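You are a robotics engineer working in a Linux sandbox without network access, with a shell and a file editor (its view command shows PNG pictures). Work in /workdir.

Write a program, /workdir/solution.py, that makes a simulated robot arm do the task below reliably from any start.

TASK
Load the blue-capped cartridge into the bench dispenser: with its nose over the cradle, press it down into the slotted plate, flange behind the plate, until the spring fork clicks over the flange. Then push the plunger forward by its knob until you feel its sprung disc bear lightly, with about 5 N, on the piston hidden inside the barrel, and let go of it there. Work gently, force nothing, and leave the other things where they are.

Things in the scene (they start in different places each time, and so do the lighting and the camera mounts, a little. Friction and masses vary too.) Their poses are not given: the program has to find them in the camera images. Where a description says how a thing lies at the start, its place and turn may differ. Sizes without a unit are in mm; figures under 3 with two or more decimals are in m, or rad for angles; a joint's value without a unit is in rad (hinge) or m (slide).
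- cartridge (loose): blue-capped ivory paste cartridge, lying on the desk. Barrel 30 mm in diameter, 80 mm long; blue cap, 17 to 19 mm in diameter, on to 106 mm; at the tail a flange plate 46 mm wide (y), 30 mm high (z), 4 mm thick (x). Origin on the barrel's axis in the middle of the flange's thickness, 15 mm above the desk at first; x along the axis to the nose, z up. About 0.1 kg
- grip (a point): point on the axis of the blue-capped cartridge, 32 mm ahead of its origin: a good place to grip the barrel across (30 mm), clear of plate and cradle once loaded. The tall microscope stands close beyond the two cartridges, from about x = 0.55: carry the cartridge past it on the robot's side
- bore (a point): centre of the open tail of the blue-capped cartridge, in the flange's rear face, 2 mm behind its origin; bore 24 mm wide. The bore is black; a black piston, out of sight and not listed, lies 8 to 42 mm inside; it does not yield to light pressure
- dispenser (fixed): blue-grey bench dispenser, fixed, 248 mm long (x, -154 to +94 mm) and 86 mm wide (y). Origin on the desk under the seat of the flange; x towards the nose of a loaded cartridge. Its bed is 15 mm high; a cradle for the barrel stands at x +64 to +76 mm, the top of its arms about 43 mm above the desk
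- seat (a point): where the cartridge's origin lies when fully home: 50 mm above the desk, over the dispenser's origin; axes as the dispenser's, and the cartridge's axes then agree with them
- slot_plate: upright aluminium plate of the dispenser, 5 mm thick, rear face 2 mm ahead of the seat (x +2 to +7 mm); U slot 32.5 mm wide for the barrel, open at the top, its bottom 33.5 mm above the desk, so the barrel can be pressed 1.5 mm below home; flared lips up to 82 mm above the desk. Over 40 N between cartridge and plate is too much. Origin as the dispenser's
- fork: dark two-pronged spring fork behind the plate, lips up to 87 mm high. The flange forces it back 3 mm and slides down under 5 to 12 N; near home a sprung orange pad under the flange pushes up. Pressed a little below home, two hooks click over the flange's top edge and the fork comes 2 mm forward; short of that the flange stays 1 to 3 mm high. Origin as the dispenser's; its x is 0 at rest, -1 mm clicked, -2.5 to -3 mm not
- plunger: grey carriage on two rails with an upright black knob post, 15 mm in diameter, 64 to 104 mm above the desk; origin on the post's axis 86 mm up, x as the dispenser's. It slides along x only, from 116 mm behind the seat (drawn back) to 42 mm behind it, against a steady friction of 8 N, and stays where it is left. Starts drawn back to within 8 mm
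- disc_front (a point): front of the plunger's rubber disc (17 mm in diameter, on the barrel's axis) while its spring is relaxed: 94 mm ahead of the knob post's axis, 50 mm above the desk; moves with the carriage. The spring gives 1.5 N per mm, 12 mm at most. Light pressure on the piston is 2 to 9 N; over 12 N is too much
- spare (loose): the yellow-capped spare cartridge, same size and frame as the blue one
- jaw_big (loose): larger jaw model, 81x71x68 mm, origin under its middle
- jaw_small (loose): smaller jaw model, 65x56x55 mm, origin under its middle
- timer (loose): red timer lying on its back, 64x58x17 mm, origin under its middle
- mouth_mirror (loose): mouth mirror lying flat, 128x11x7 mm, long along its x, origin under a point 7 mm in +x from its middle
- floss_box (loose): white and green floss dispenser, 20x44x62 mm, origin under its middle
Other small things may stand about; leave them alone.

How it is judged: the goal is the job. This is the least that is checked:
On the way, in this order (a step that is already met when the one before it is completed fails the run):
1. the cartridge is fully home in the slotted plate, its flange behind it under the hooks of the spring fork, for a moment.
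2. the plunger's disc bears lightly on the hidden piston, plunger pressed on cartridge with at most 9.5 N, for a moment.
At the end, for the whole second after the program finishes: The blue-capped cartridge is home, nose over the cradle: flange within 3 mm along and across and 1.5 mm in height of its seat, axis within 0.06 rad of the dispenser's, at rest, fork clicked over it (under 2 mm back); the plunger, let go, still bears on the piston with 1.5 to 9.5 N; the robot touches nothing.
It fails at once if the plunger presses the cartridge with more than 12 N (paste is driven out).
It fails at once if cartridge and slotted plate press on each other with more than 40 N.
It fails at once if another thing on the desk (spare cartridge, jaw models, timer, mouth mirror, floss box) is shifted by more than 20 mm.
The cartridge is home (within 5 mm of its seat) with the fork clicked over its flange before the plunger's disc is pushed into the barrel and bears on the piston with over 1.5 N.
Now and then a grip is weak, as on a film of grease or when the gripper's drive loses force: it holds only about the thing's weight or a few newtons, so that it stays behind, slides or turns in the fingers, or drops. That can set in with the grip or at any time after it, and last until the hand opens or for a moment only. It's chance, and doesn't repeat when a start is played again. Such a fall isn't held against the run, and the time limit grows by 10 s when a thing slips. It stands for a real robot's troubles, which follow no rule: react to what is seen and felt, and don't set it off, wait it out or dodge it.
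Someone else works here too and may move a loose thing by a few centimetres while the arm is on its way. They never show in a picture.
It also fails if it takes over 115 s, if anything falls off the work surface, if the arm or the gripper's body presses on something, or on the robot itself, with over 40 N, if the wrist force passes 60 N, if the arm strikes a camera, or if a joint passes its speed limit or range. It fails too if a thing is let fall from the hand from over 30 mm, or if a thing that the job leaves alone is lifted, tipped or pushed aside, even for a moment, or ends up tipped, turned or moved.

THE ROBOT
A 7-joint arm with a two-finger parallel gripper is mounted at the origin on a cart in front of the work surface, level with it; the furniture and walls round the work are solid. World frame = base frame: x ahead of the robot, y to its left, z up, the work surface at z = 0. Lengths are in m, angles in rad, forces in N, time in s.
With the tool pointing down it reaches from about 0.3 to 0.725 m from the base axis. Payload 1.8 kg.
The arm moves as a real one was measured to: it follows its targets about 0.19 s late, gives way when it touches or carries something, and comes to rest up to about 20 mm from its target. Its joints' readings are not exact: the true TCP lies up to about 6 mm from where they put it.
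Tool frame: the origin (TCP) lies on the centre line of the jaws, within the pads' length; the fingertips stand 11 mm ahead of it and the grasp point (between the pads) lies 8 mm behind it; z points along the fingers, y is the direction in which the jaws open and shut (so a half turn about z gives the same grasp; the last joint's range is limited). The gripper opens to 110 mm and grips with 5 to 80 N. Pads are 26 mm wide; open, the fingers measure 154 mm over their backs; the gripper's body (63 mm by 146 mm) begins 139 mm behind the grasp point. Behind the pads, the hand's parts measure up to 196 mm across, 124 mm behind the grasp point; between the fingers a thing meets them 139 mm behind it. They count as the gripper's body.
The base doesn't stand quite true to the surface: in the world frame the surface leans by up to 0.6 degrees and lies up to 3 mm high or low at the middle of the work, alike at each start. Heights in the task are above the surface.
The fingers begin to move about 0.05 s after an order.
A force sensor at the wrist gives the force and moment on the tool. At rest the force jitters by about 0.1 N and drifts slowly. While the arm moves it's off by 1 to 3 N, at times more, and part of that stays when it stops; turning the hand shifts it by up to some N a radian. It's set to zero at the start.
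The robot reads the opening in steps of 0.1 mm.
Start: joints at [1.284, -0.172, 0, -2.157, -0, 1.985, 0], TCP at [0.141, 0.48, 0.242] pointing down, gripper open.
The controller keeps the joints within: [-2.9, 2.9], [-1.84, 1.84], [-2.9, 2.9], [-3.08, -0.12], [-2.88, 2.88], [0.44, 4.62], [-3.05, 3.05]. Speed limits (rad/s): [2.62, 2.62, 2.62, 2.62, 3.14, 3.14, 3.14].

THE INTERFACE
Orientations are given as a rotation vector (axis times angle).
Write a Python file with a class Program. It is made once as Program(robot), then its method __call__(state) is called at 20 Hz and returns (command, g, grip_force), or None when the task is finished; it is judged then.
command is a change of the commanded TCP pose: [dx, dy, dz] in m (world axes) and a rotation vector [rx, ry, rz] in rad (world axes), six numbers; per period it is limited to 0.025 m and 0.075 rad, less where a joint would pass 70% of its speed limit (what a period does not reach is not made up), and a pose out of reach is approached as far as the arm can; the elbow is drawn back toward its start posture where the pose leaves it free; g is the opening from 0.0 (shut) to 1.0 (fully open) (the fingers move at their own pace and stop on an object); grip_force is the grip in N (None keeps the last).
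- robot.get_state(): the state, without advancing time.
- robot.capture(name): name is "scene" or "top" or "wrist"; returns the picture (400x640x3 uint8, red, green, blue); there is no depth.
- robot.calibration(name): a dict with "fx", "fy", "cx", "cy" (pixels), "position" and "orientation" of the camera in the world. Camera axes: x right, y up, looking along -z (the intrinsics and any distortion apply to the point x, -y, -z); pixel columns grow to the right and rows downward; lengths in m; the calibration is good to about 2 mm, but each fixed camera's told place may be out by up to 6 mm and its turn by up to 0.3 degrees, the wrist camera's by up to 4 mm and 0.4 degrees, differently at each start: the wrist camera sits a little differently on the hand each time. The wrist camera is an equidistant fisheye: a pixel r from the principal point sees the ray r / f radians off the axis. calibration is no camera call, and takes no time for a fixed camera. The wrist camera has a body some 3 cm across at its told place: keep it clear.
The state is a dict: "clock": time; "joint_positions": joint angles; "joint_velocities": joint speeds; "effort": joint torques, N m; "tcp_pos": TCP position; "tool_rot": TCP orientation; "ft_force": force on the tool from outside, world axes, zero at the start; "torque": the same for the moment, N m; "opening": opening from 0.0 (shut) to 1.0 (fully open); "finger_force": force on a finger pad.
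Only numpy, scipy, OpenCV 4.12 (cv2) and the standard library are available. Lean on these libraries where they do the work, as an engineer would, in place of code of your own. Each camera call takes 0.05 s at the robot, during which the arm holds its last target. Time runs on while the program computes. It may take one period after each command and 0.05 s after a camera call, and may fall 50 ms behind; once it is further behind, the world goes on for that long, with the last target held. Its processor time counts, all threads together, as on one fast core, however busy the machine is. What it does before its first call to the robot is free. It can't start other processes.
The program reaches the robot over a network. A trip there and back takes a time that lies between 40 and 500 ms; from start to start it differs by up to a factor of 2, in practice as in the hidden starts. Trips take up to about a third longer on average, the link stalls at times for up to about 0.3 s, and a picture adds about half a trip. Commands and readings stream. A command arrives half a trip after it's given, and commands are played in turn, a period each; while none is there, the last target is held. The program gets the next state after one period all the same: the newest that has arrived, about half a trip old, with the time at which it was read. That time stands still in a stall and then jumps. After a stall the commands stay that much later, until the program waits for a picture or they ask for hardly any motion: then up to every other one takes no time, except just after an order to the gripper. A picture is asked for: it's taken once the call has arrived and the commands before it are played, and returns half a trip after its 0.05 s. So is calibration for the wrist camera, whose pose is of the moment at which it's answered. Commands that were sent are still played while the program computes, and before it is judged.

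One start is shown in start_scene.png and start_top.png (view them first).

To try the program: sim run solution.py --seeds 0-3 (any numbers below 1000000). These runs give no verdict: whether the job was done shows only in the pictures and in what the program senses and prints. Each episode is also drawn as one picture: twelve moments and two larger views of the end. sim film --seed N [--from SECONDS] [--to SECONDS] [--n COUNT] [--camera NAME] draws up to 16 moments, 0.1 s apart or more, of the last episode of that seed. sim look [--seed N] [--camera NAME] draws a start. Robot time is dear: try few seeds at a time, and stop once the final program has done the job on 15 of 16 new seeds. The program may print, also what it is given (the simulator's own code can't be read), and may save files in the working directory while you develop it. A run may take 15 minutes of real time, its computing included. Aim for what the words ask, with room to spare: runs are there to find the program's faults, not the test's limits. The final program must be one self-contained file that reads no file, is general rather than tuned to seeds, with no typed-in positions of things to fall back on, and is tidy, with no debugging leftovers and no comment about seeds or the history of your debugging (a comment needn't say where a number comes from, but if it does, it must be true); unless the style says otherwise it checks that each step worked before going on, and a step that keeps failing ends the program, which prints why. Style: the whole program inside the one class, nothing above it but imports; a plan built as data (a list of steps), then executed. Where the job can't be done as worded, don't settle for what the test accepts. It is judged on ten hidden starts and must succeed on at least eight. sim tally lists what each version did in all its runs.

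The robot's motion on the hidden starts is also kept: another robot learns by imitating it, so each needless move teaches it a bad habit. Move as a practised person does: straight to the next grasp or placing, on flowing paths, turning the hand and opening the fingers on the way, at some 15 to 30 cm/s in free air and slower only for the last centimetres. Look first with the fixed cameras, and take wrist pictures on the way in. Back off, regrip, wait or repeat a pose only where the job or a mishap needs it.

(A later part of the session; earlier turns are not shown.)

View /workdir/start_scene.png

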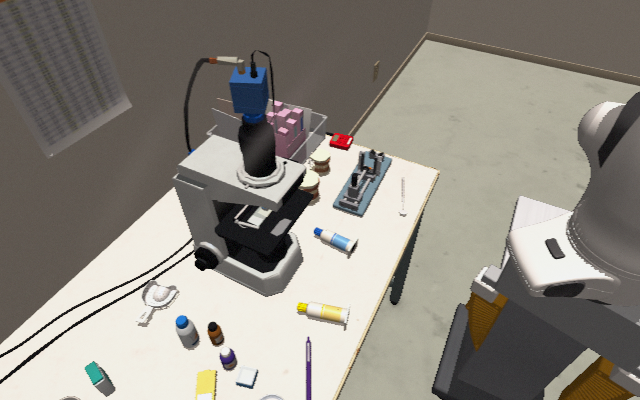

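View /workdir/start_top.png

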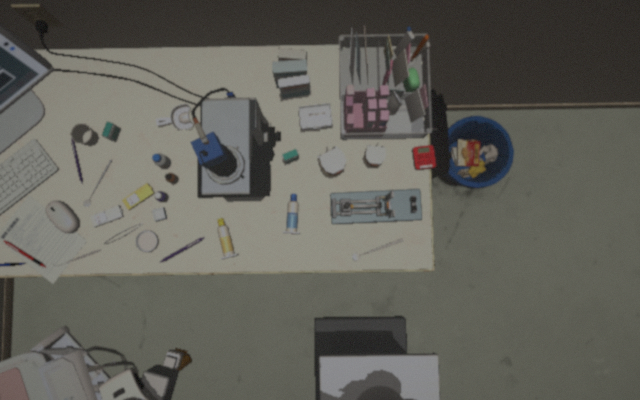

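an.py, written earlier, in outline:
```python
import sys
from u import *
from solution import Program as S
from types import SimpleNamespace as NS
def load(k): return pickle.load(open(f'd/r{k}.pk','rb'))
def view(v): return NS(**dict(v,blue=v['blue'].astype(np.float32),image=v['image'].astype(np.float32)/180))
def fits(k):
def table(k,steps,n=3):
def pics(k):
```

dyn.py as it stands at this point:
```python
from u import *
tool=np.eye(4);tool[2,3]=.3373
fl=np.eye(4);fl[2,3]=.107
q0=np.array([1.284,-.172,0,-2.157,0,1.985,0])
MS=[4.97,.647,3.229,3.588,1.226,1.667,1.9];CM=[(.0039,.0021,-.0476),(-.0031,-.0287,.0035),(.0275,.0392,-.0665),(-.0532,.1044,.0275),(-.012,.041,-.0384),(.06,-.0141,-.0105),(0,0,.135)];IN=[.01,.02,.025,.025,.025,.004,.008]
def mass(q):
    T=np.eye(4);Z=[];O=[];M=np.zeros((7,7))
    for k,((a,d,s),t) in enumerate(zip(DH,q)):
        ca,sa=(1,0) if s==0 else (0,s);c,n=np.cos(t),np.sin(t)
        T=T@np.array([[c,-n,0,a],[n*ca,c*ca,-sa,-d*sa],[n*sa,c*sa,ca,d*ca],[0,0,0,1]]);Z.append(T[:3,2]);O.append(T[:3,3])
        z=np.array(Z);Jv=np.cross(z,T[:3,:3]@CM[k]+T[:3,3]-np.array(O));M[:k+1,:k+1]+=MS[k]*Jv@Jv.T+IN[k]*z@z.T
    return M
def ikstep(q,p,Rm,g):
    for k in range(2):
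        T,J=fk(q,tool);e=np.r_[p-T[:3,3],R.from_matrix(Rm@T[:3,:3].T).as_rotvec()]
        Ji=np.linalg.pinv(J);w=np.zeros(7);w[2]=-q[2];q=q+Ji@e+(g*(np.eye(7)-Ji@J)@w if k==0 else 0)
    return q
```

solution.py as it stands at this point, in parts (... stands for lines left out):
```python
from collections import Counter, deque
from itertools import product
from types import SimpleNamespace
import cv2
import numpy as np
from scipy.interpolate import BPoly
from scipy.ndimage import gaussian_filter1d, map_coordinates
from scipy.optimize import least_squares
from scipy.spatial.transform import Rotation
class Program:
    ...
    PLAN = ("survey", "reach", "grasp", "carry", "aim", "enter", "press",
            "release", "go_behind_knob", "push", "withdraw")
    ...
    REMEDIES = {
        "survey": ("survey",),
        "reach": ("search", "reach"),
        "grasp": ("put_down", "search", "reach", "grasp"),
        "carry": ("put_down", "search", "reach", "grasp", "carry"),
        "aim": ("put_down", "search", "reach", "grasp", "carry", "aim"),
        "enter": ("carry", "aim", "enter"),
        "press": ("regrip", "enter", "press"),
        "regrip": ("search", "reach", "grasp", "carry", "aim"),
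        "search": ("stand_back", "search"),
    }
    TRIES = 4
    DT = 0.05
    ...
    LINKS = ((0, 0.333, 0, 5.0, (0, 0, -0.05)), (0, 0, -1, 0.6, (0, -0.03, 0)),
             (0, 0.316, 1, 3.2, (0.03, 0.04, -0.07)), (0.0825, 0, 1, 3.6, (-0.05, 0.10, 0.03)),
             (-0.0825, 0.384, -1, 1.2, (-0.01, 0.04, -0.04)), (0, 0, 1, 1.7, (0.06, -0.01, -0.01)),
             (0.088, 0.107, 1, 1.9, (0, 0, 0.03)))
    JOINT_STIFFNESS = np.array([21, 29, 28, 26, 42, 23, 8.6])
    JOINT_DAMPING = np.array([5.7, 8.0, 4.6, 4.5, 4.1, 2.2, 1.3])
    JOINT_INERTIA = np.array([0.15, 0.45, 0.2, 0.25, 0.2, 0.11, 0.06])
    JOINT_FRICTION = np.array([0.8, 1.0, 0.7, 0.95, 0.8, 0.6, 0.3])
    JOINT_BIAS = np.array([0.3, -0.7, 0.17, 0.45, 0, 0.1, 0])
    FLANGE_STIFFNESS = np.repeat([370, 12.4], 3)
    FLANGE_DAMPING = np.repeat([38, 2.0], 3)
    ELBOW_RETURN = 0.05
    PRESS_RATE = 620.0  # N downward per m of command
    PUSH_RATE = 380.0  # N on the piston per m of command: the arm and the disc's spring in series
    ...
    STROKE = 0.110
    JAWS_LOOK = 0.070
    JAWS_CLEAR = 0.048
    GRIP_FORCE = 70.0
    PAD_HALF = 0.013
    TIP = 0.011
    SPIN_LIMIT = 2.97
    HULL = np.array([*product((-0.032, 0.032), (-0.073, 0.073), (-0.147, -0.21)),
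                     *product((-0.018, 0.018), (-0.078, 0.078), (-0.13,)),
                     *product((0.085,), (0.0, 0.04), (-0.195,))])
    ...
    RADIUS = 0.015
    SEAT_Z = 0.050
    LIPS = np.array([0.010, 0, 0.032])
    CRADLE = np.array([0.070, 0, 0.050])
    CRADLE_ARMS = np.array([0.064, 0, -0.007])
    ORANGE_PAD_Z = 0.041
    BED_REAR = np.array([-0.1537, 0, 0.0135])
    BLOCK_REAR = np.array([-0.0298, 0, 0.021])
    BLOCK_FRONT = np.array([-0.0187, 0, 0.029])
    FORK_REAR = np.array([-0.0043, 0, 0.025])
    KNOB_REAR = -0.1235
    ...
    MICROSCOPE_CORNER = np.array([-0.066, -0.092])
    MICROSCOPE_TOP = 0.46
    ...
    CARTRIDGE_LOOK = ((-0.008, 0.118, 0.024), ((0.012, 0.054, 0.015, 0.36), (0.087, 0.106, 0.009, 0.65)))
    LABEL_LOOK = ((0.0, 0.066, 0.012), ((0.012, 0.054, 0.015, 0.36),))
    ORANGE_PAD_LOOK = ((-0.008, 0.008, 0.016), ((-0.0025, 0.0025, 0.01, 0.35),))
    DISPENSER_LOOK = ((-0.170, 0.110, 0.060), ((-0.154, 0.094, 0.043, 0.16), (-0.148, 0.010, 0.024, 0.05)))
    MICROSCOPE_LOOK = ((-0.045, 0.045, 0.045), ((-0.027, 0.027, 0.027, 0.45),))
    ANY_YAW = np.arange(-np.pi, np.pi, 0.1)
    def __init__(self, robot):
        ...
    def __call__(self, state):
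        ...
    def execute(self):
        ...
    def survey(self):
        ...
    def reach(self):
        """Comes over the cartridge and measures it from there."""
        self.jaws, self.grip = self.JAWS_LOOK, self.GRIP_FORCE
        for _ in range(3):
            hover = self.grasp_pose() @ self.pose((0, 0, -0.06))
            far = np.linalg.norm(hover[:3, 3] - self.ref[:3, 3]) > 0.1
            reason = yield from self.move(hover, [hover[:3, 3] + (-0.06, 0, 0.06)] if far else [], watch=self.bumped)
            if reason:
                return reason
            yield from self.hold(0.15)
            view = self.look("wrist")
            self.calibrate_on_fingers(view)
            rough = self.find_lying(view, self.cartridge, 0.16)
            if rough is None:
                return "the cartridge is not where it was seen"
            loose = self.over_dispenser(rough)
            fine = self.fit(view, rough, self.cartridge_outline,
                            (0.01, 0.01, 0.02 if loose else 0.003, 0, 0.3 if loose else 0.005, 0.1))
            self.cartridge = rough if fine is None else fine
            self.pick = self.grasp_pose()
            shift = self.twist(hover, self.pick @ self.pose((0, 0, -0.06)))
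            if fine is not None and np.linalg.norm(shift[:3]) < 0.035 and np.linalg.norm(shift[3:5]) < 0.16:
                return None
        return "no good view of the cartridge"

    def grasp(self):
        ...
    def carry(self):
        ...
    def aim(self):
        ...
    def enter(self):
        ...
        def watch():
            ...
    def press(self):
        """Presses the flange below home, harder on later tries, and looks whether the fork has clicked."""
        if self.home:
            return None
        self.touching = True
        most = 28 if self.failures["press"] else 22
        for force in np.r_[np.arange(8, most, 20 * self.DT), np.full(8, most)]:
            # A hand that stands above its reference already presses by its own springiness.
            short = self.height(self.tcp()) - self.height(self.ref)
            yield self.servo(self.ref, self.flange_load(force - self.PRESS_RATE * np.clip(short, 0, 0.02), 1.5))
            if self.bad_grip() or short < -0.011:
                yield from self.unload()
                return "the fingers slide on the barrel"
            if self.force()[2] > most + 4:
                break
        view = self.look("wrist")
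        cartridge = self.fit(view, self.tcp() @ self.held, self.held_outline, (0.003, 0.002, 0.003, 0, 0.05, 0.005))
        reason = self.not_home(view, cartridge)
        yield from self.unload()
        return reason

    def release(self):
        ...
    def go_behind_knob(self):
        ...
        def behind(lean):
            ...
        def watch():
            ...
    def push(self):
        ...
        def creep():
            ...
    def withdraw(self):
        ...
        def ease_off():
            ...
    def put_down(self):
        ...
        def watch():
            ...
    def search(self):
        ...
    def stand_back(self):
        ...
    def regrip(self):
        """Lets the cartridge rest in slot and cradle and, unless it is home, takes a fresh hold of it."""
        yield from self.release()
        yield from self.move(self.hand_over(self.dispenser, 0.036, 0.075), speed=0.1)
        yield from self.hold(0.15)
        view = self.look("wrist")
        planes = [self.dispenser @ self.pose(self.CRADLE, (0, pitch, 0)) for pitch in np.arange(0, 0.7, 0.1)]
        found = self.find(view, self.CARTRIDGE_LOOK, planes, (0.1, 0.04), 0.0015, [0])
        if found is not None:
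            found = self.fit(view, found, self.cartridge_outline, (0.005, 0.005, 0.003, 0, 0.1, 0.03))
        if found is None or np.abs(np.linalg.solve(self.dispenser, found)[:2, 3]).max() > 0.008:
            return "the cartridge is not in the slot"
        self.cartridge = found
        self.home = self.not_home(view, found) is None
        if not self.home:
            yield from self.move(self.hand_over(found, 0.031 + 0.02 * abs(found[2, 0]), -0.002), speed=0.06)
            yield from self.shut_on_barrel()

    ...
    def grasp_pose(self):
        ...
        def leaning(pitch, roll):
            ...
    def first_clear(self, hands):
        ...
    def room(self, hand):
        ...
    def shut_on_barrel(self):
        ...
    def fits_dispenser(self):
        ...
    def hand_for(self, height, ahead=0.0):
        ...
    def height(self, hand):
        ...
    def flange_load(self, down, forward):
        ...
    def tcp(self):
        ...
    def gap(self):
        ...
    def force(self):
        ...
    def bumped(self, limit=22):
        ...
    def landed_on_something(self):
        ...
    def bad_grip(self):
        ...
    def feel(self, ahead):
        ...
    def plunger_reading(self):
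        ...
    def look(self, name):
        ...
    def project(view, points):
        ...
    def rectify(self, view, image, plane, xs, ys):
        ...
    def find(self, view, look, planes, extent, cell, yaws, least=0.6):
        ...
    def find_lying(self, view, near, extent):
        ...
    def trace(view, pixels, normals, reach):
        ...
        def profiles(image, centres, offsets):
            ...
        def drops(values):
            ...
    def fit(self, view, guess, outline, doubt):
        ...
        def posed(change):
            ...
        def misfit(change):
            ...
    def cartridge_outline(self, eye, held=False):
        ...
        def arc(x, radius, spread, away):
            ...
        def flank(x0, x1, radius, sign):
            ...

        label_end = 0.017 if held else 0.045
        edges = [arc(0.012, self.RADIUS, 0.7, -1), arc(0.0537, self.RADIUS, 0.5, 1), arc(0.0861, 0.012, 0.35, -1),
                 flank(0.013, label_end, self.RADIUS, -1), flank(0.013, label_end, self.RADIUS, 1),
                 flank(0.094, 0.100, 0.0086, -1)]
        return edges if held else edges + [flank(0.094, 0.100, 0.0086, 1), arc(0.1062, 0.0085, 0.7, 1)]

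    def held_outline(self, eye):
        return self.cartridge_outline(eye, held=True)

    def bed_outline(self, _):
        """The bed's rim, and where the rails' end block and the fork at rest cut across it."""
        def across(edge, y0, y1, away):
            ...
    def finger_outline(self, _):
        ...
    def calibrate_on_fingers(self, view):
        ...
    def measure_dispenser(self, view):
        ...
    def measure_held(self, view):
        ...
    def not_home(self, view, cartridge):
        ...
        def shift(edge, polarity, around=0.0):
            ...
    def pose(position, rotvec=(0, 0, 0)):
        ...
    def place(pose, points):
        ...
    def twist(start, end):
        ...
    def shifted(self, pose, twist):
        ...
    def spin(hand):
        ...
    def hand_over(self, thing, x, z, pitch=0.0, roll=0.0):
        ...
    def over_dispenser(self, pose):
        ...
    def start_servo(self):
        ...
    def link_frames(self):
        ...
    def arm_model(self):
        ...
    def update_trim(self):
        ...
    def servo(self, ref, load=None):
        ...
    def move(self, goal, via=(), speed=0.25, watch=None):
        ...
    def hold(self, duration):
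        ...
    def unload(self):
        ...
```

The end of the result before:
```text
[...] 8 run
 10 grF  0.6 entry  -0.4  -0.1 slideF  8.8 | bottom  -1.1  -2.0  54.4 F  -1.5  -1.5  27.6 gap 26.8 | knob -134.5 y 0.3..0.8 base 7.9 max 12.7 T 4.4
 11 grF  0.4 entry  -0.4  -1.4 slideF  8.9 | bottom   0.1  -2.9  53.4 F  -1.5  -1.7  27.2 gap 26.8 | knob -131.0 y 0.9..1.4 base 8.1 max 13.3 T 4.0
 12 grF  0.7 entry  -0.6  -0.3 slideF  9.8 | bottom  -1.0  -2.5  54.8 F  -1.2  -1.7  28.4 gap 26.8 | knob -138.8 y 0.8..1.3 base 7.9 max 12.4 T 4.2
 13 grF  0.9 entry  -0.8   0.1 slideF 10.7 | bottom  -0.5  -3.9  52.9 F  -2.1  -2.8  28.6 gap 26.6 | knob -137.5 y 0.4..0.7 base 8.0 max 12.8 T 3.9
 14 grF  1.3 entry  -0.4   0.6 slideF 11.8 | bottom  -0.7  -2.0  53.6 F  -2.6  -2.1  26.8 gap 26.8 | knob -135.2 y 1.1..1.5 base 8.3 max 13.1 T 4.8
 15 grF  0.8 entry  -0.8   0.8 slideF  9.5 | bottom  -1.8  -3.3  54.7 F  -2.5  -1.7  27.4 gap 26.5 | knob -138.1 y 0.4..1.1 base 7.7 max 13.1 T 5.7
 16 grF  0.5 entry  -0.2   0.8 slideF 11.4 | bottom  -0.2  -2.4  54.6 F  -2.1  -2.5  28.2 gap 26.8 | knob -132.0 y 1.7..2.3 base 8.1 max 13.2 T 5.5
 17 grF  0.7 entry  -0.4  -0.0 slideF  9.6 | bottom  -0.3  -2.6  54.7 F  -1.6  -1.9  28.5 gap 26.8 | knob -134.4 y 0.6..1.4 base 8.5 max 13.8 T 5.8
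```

```bash
cd /workdir; cat > t8.py <<'E'
from an import *
from dyn import tool
rows=[];o=[]
for k in (6,7,8,9,10,11,12,13,14,15,16,17):
    L,V,F=load(k);D=L[-1]['disp'];js=[j for j,v in enumerate(V) if v['step'] in('aim','press','regrip')];Q=np.array([l['st']['joint_positions'] for l in L])
    for j in js:
        v=view(V[j]);E=lambda e:[x for i,x in enumerate(s.bed_outline(e)) if i%5!=4];d=s.fit(v,D,E,(.01,.01,.01,0,0,.05));r=np.linalg.solve(D,d)[:3,3]*1e3
        c=[f[2] for f in F if f[0]==j and f[1] in('held_outline','cartridge_outline')][-1]
        print(k,V[j]['step'],r.round(1),None if c is None else ((np.linalg.solve(d,c)[:3,3]*1e3).round(1),R.from_matrix(np.linalg.solve(d,c)[:3,:3]).as_rotvec().round(3)))
        if V[j]['step']!='aim':
            X,Y=np.meshgrid(np.arange(-.035,.015,.0002),np.arange(.035,-.035,-.0002),indexing='ij');u=s.project(v,s.place(d,np.stack([X,-Y,X*0+.028],-1))).astype(np.float32)
            im=(cv2.remap(v.image,u,None,cv2.INTER_CUBIC).clip(0,1)**.6*255).astype(np.uint8);cv2.putText(im,f"{k} {V[j]['step']}",(2,14),0,.5,(255,0,0));o.append(im)
sheet(o,5)
E
python3 t8.py
```

View /workdir/m.png

```text
6 aim [0. 0. 0.] (array([ -3.2, -14.7, 124.9]), array([0.005, 0.016, 0.009]))
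6 press [-1.6 -2.2  1. ] (array([ 0.8, -0.8, 53.7]), array([-0.006, -0.002, -0.   ]))
7 aim [-0.  0. -0.] (array([  3.3,  -8.1, 126.3]), array([ 0.007,  0.001, -0.004]))
7 press [-1.4 -2.4  0.7] (array([-0.3, -0.4, 55.9]), array([-0.001,  0.058, -0.   ]))
7 press [ 0.1 -2.9 -0.7] (array([-1.1, -1.4, 54.1]), array([-0.002,  0.024,  0.009]))
7 regrip [-0.8 -2.5 -0.2] (array([ 2. , -0.5, 52.1]), array([ 0.   , -0.014,  0.002]))
7 regrip [ 0.6 -2.9 -1.2] (array([ 1.7,  0.3, 52.8]), array([ 0.   , -0.017,  0.003]))
7 press [ 0.  -3.1  0. ] (array([ 1.3, -0.8, 51.6]), array([-0.001, -0.013,  0.007]))
8 aim [ 0.1 -0.   0.3] (array([ -0.1,   1.4, 124. ]), array([0.011, 0.007, 0.002]))
8 press [-1.1 -1.2  1.9] (array([ 0.5, -0.5, 54.4]), array([-0.004,  0.01 ,  0.005]))
9 aim [0.1 0.  0.1] (array([ -3.8,  -8.6, 125.4]), array([0.007, 0.014, 0.018]))
9 press [-2.3 -2.1  2.1] (array([ 1. , -0.6, 53. ]), array([-0.003, -0.005,  0.005]))
10 aim [ 0.1 -0.   0.2] (array([ -1.4,  -5.6, 126.9]), array([ 0.009,  0.007, -0.005]))
10 press [-1.6 -1.7  1.1] (array([ 0.8, -1. , 52.6]), array([-0.004, -0.006, -0.001]))
11 aim [0.2 0.  0.3] (array([  0.4,  -0.8, 124.8]), array([0.012, 0.008, 0.025]))
11 press [-1.  -2.1  1.6] (array([ 0.4, -0.8, 54. ]), array([-0.005,  0.01 , -0.001]))
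12 aim [ 0.  0. -0.] (array([ -2.4,  -7.4, 128.2]), array([0.011, 0.004, 0.005]))
12 press [-2.  -2.1  2. ] (array([ 1.2, -0.9, 52. ]), array([-0.004, -0.01 ,  0.001]))
13 aim [0.2 0.  0.1] (array([  4.2, -14.4, 126.4]), array([0.013, 0.01 , 0.017]))
13 press [-1.1 -3.1  0.1] (array([-1.3, -0.8, 56.2]), array([-0.004,  0.019, -0.005]))
13 regrip [-1.6 -3.8 -0.8] (array([ 2. , -1.4, 51.1]), array([ 0.   , -0.015,  0.001]))
14 aim [ 0.2 -0.   0.1] (array([ -3.5,  -5.4, 124.4]), array([0.012, 0.007, 0.003]))
14 press [-1.7 -1.4  2.7] (array([ 0.2, -0.2, 53.3]), array([-0.005,  0.008, -0.003]))
15 aim [0.2 0.  0.1] (array([ -1.8,  -8.5, 124.1]), array([0.013, 0.008, 0.007]))
Traceback (most recent call last):
  File "/workdir/t8.py", line 7, in <module>
    v=view(V[j]);E=lambda e:[x for i,x in enumerate(s.bed_outline(e)) if i%5!=4];d=s.fit(v,D,E,(.01,.01,.01,0,0,.05));r=np.linalg.solve(D,d)[:3,3]*1e3
                                                                                                                        ~~~~~~~~~~~~~~~^^^^^
numpy._core._exceptions._UFuncInputCastingError: Cannot cast ufunc 'solve' input 1 from dtype('O') to dtype('float64') with casting rule 'same_kind'
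```

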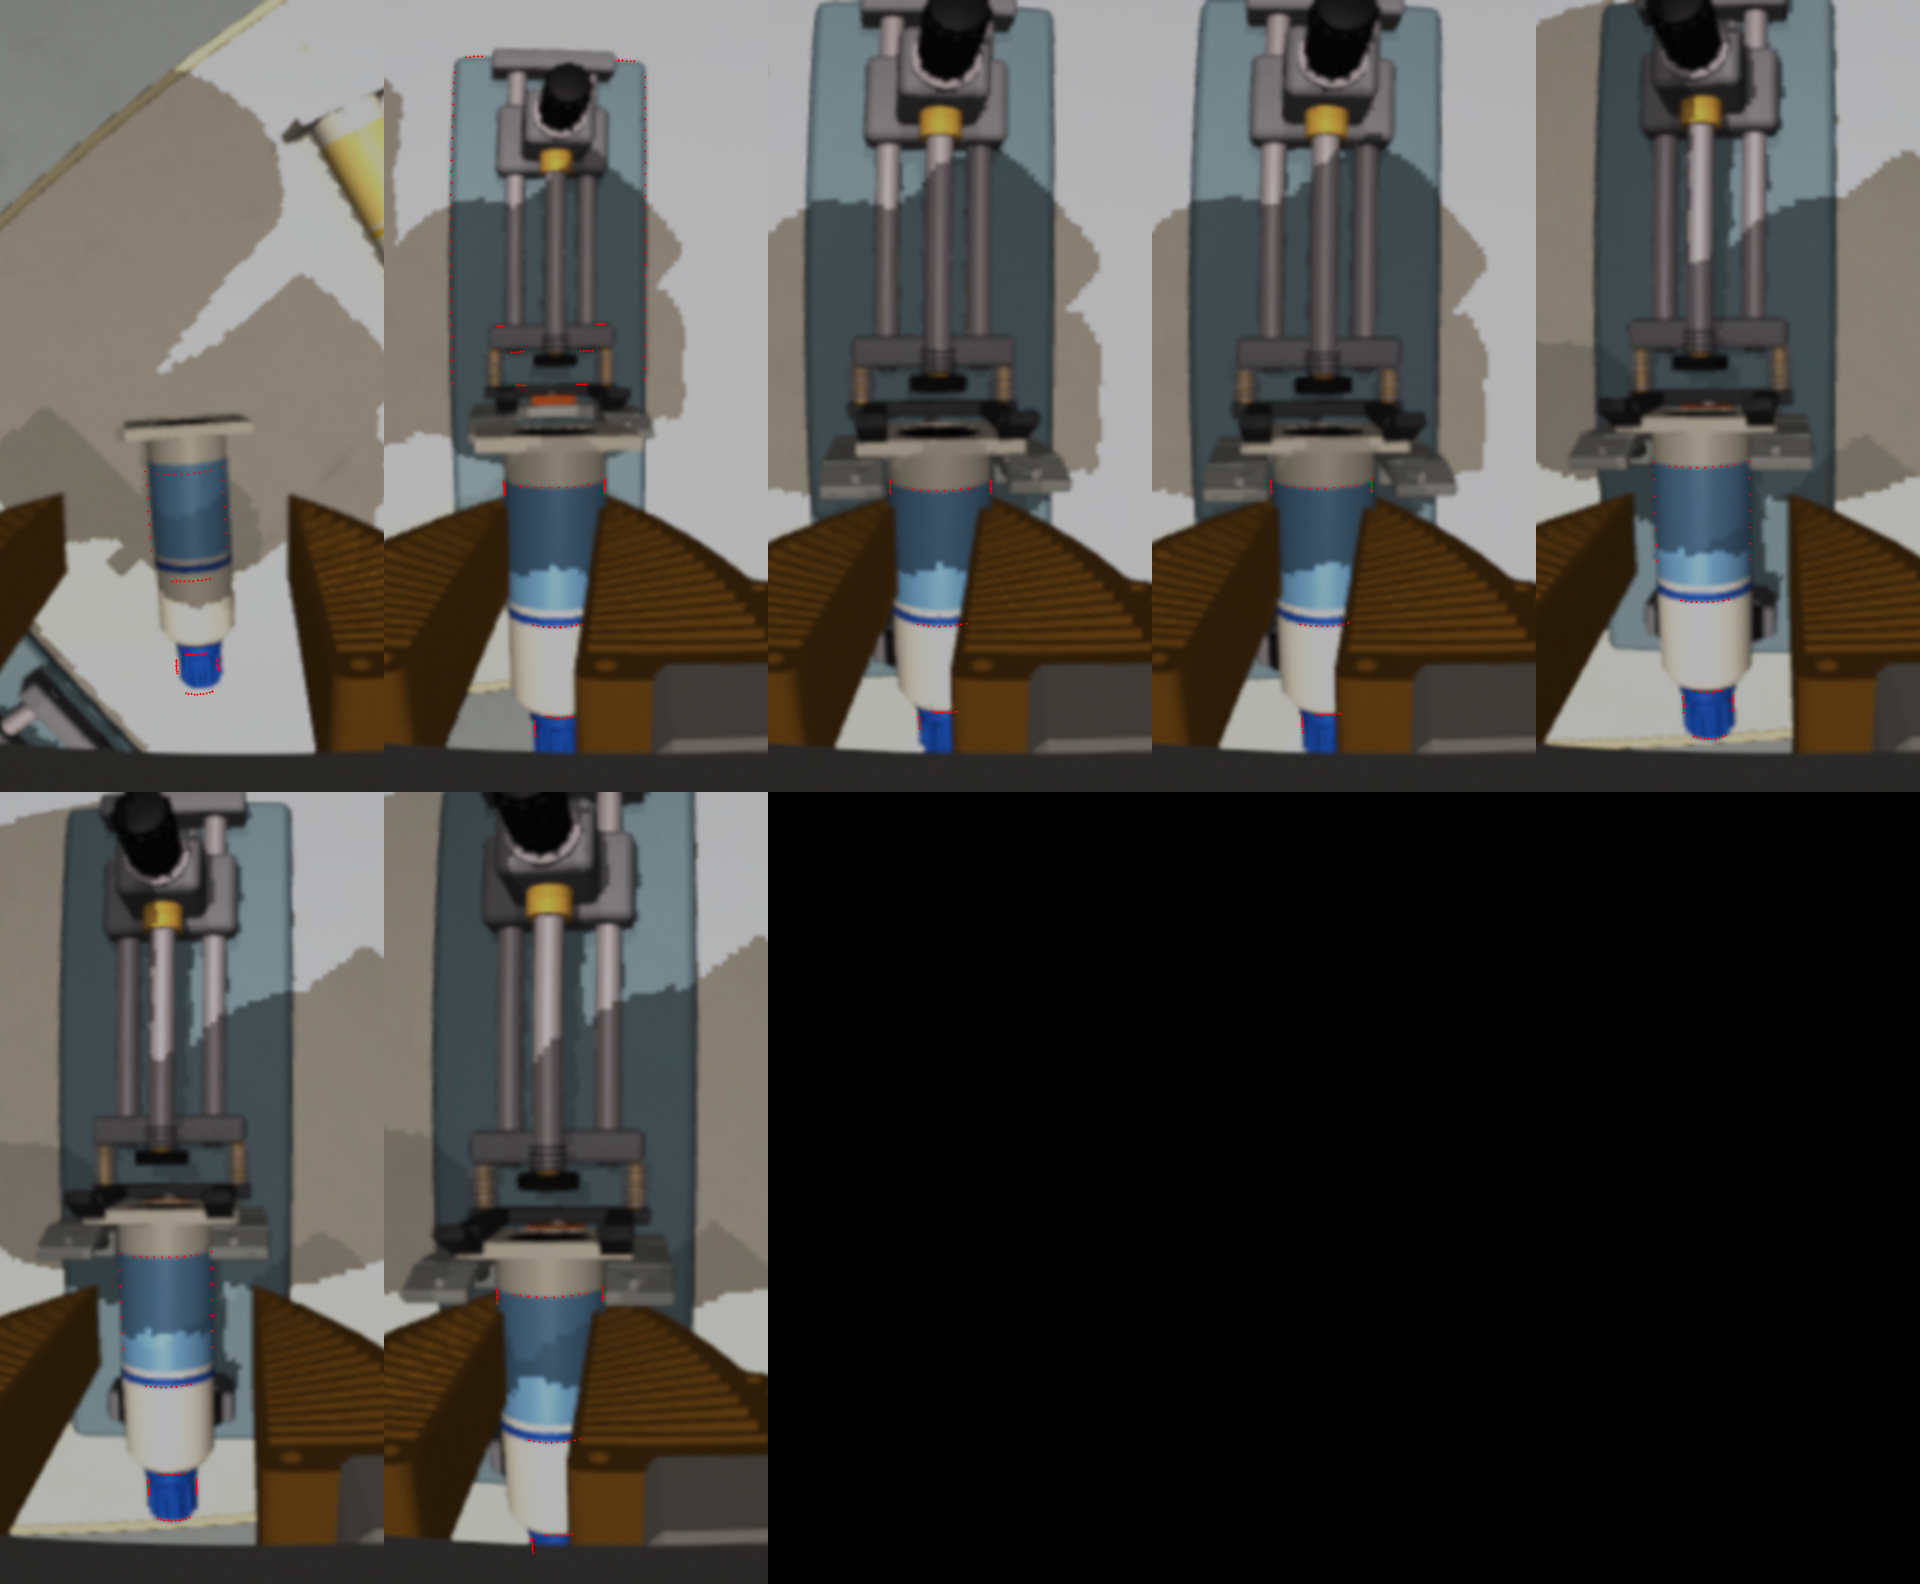

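```bash
cd /workdir; sed -i 's/;r=np.linalg.solve(D,d)/;d=D if d is None else d;r=np.linalg.solve(D,d)/' t8.py; python3 t8.py | tail -7; python3 -c "
from an import *
for k in (10,12):
  L,V,F=load(k);i=[v['i'] for v in V if v['step']=='aim'][0];D=L[-1]['disp']
  for l in L[i-4:i+3]: print(l['step'],round(l['st']['clock'],2),D[:3,:3].T@(l['st']['tcp_pos']-L[i-1]['ref'][:3,3])*1e3)
table(13,['enter','press'],5)"
```

View /workdir/m.png

```text
15 aim [0.2 0.  0.1] (array([ -1.8,  -8.5, 124.1]), array([0.013, 0.008, 0.007]))
15 press [-0.  0.  0.] (array([-2.6, -3.3, 56.3]), array([-0.002,  0.014,  0.   ]))
15 regrip [-1.3 -3.8 -2.3] (array([ 1.3, -1. , 53.5]), array([ 0.   , -0.026,  0.004]))
16 aim [ 0.   0.  -0.1] (array([  4.7,  -8.2, 127.2]), array([0.008, 0.013, 0.026]))
16 press [-0.8 -2.   0.8] (array([ 0.7, -0.9, 53.8]), array([-0.004, -0.003,  0.005]))
17 aim [-0.  -0.  -0.1] (array([ -2. , -13.4, 127. ]), array([0.011, 0.009, 0.015]))
17 press [-1.4 -2.3  1.4] (array([ 1.3, -1.1, 52.7]), array([-0.004, -0.008,  0.006]))
carry 7.7 [ -7.7618 -10.7741   6.9199]
carry 7.75 [-3.3963 -6.7936  4.0642]
carry 7.79 [-1.0658 -4.236   2.065 ]
carry 7.84 [ 0.3749 -2.1787  0.3248]
enter 8.25 [-0.4153  0.2478  0.1545]
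enter 8.34 [-0.1491  0.372   0.1227]
enter 8.41 [-0.0381  0.3994  0.0624]
carry 7.9 [-15.1743 -22.5214  11.6218]
carry 7.95 [ -8.912  -16.2546   8.4178]
carry 8.01 [-3.6998 -9.8178  4.8936]
carry 8.05 [-1.3251 -6.1376  2.707 ]
enter 8.55 [-0.0141  0.4977 -0.1223]
enter 8.68 [ 0.2806  0.5938 -0.0877]
enter 8.73 [ 0.3163  0.5988 -0.0912]
 135  8.46 enter ref    5.9  -14.7  124.6 | is    4.7  -14.0  126.3 | e   1.2  -0.8  -1.4 -12  -8  -0 | F   0.0  -0.5   0.0 | ld 1 gap 26.6 ff 70
 140  8.71 enter ref    4.9  -12.2  123.1 | is    4.8  -13.9  126.1 | e   1.1  -0.9  -1.1 -12  -7  -0 | F  -0.1  -0.6  -0.2 | ld 1 gap 26.6 ff 70
 145  8.97 enter ref    2.2   -5.7  117.7 | is    4.4  -13.0  125.3 | e   1.1  -0.8  -1.0 -10  -5  -0 | F  -0.2  -0.9  -0.0 | ld 1 gap 26.6 ff 70
 150  9.22 enter ref    0.5   -1.6  108.9 | is    2.8   -7.9  120.7 | e   0.5  -0.4  -0.3  -6  -3   1 | F   0.1  -0.0   0.6 | ld 1 gap 26.6 ff 70
 155  9.47 enter ref    0.1   -0.6   99.0 | is   -0.2   -2.5  112.8 | e   1.1  -0.2   0.1  -4  -4   1 | F  -0.5  -0.3  -0.5 | ld 1 gap 26.6 ff 70
 160  9.71 enter ref    0.0   -0.3   89.0 | is   -0.7   -0.2  103.3 | e   0.9  -0.7  -0.2  -3  -4  -3 | F  -0.7  -0.7   0.0 | ld 1 gap 26.6 ff 70
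 165  9.96 enter ref    0.0   -0.2   79.0 | is    1.1    0.3   93.7 | e  -1.1  -0.8  -0.6  -0  -3  -2 | F   0.7  -1.5   2.5 | ld 3 gap 26.6 ff 70
 170 10.22 enter ref   -0.0   -0.1   69.0 | is    1.1   -1.3   89.8 | e  -1.1   1.0  -0.6   1  -4   2 | F   0.6  -1.9   8.5 | ld 7 gap 26.6 ff 70
 175 10.46 enter ref   -0.0   -0.1   59.1 | is   -0.3   -3.1   75.5 | e   0.2   3.1  -0.3   1  -7   3 | F  -2.3  -0.3   3.0 | ld 7 gap 26.6 ff 70
 180 10.72 enter ref   -0.0   -0.0   52.2 | is   -0.4   -3.8   53.8 | e   0.4   3.7   0.5   8  -4  -1 | F  -3.1  -1.2  12.5 | ld 7 gap 26.6 ff 70
 185 10.96 enter ref   -0.0    0.0   51.0 | is   -0.5   -3.6   53.8 | e   0.5   3.6   0.6   6  -3   2 | F  -1.4  -3.0  14.2 | ld 7 gap 26.6 ff 70
 190 11.22 press ref   -0.0    0.0   51.0 | is   -0.5   -3.5   53.7 | e   0.5   3.5  -2.5   5  -2   1 | F  -1.0  -4.7  16.6 | ld 10 gap 26.6 ff 70
 195 11.46 press ref   -0.0    0.0   51.0 | is   -0.5   -3.5   53.6 | e   0.5   3.5  -2.5   5  -2   1 | F  -1.3  -4.5  18.2 | ld 15 gap 26.6 ff 70
 200 11.71 press ref   -0.0    0.0   51.0 | is   -0.5   -3.7   53.4 | e   0.5   3.7  -2.3   5  -1   1 | F  -1.5  -3.5  21.8 | ld 21 gap 26.6 ff 70
 205 11.96 press ref   -0.0    0.0   51.0 | is   -0.5   -3.9   53.1 | e   0.5   3.9  -2.1   4   0   1 | F  -1.9  -2.0  24.7 | ld 21 gap 26.6 ff 70
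 210 12.65 press ref   -0.0    0.0   51.0 | is   -0.5   -3.9   52.9 | e   0.5   3.9  -2.0   4   1   0 | F  -2.0  -3.1  28.6 | ld 10 gap 26.6 ff 70
```

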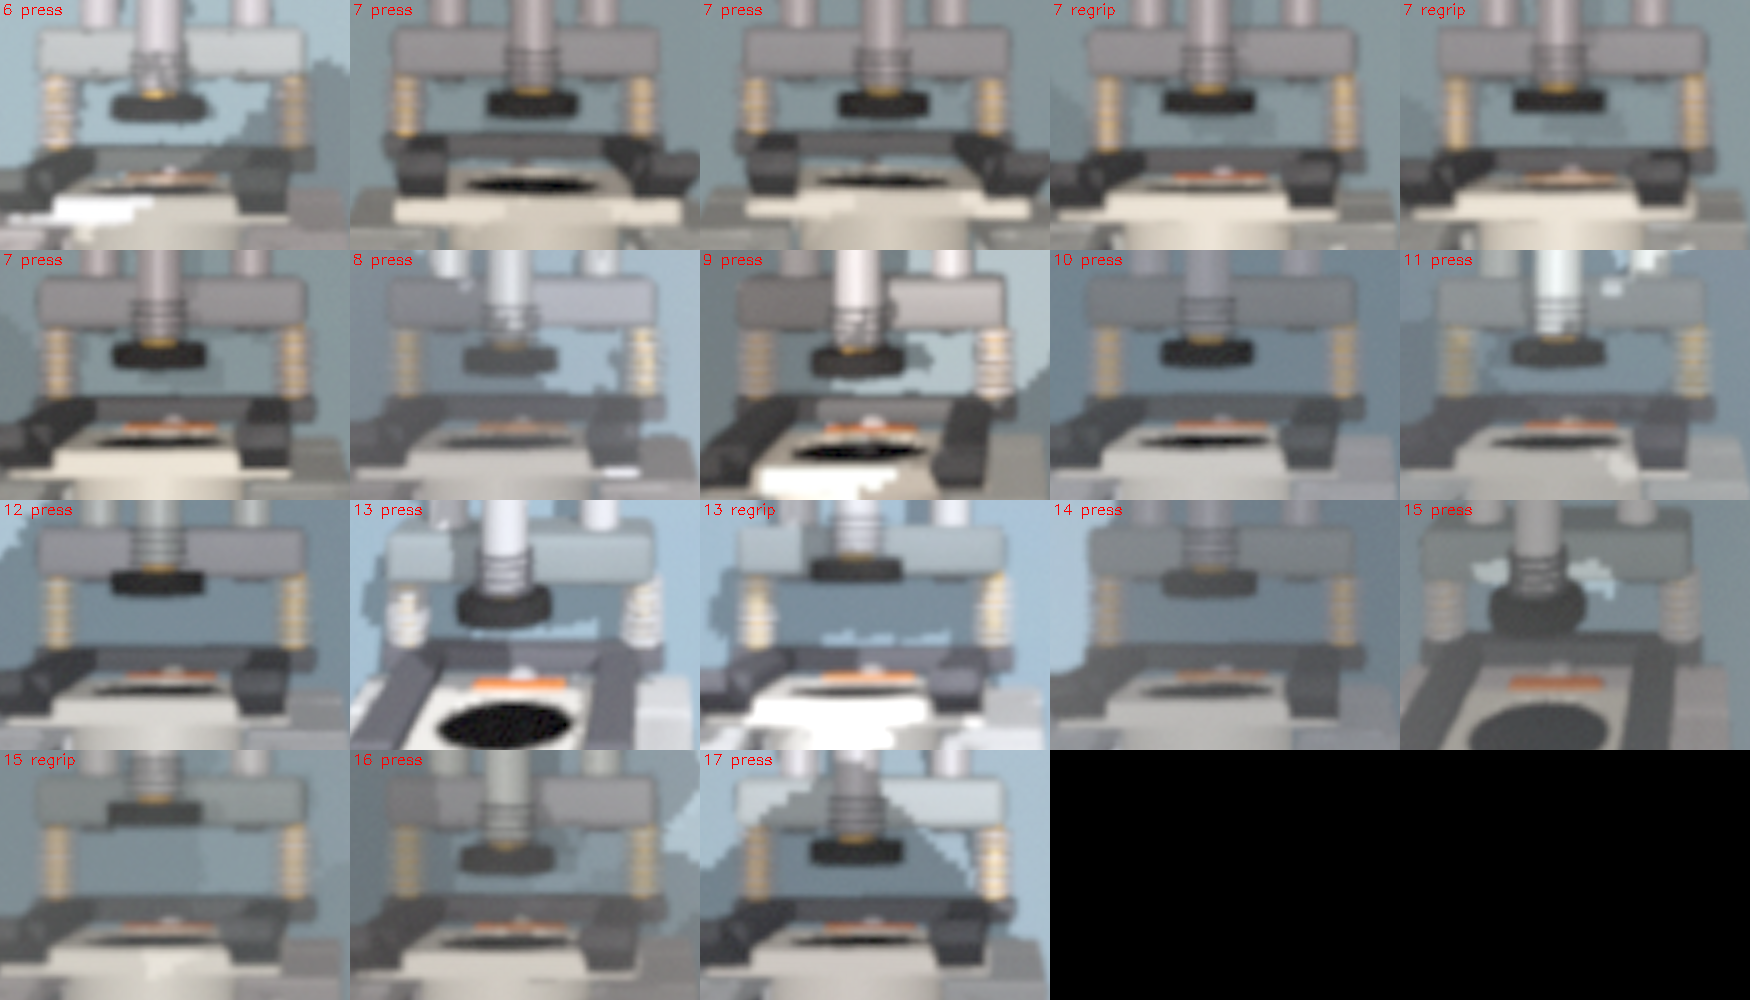

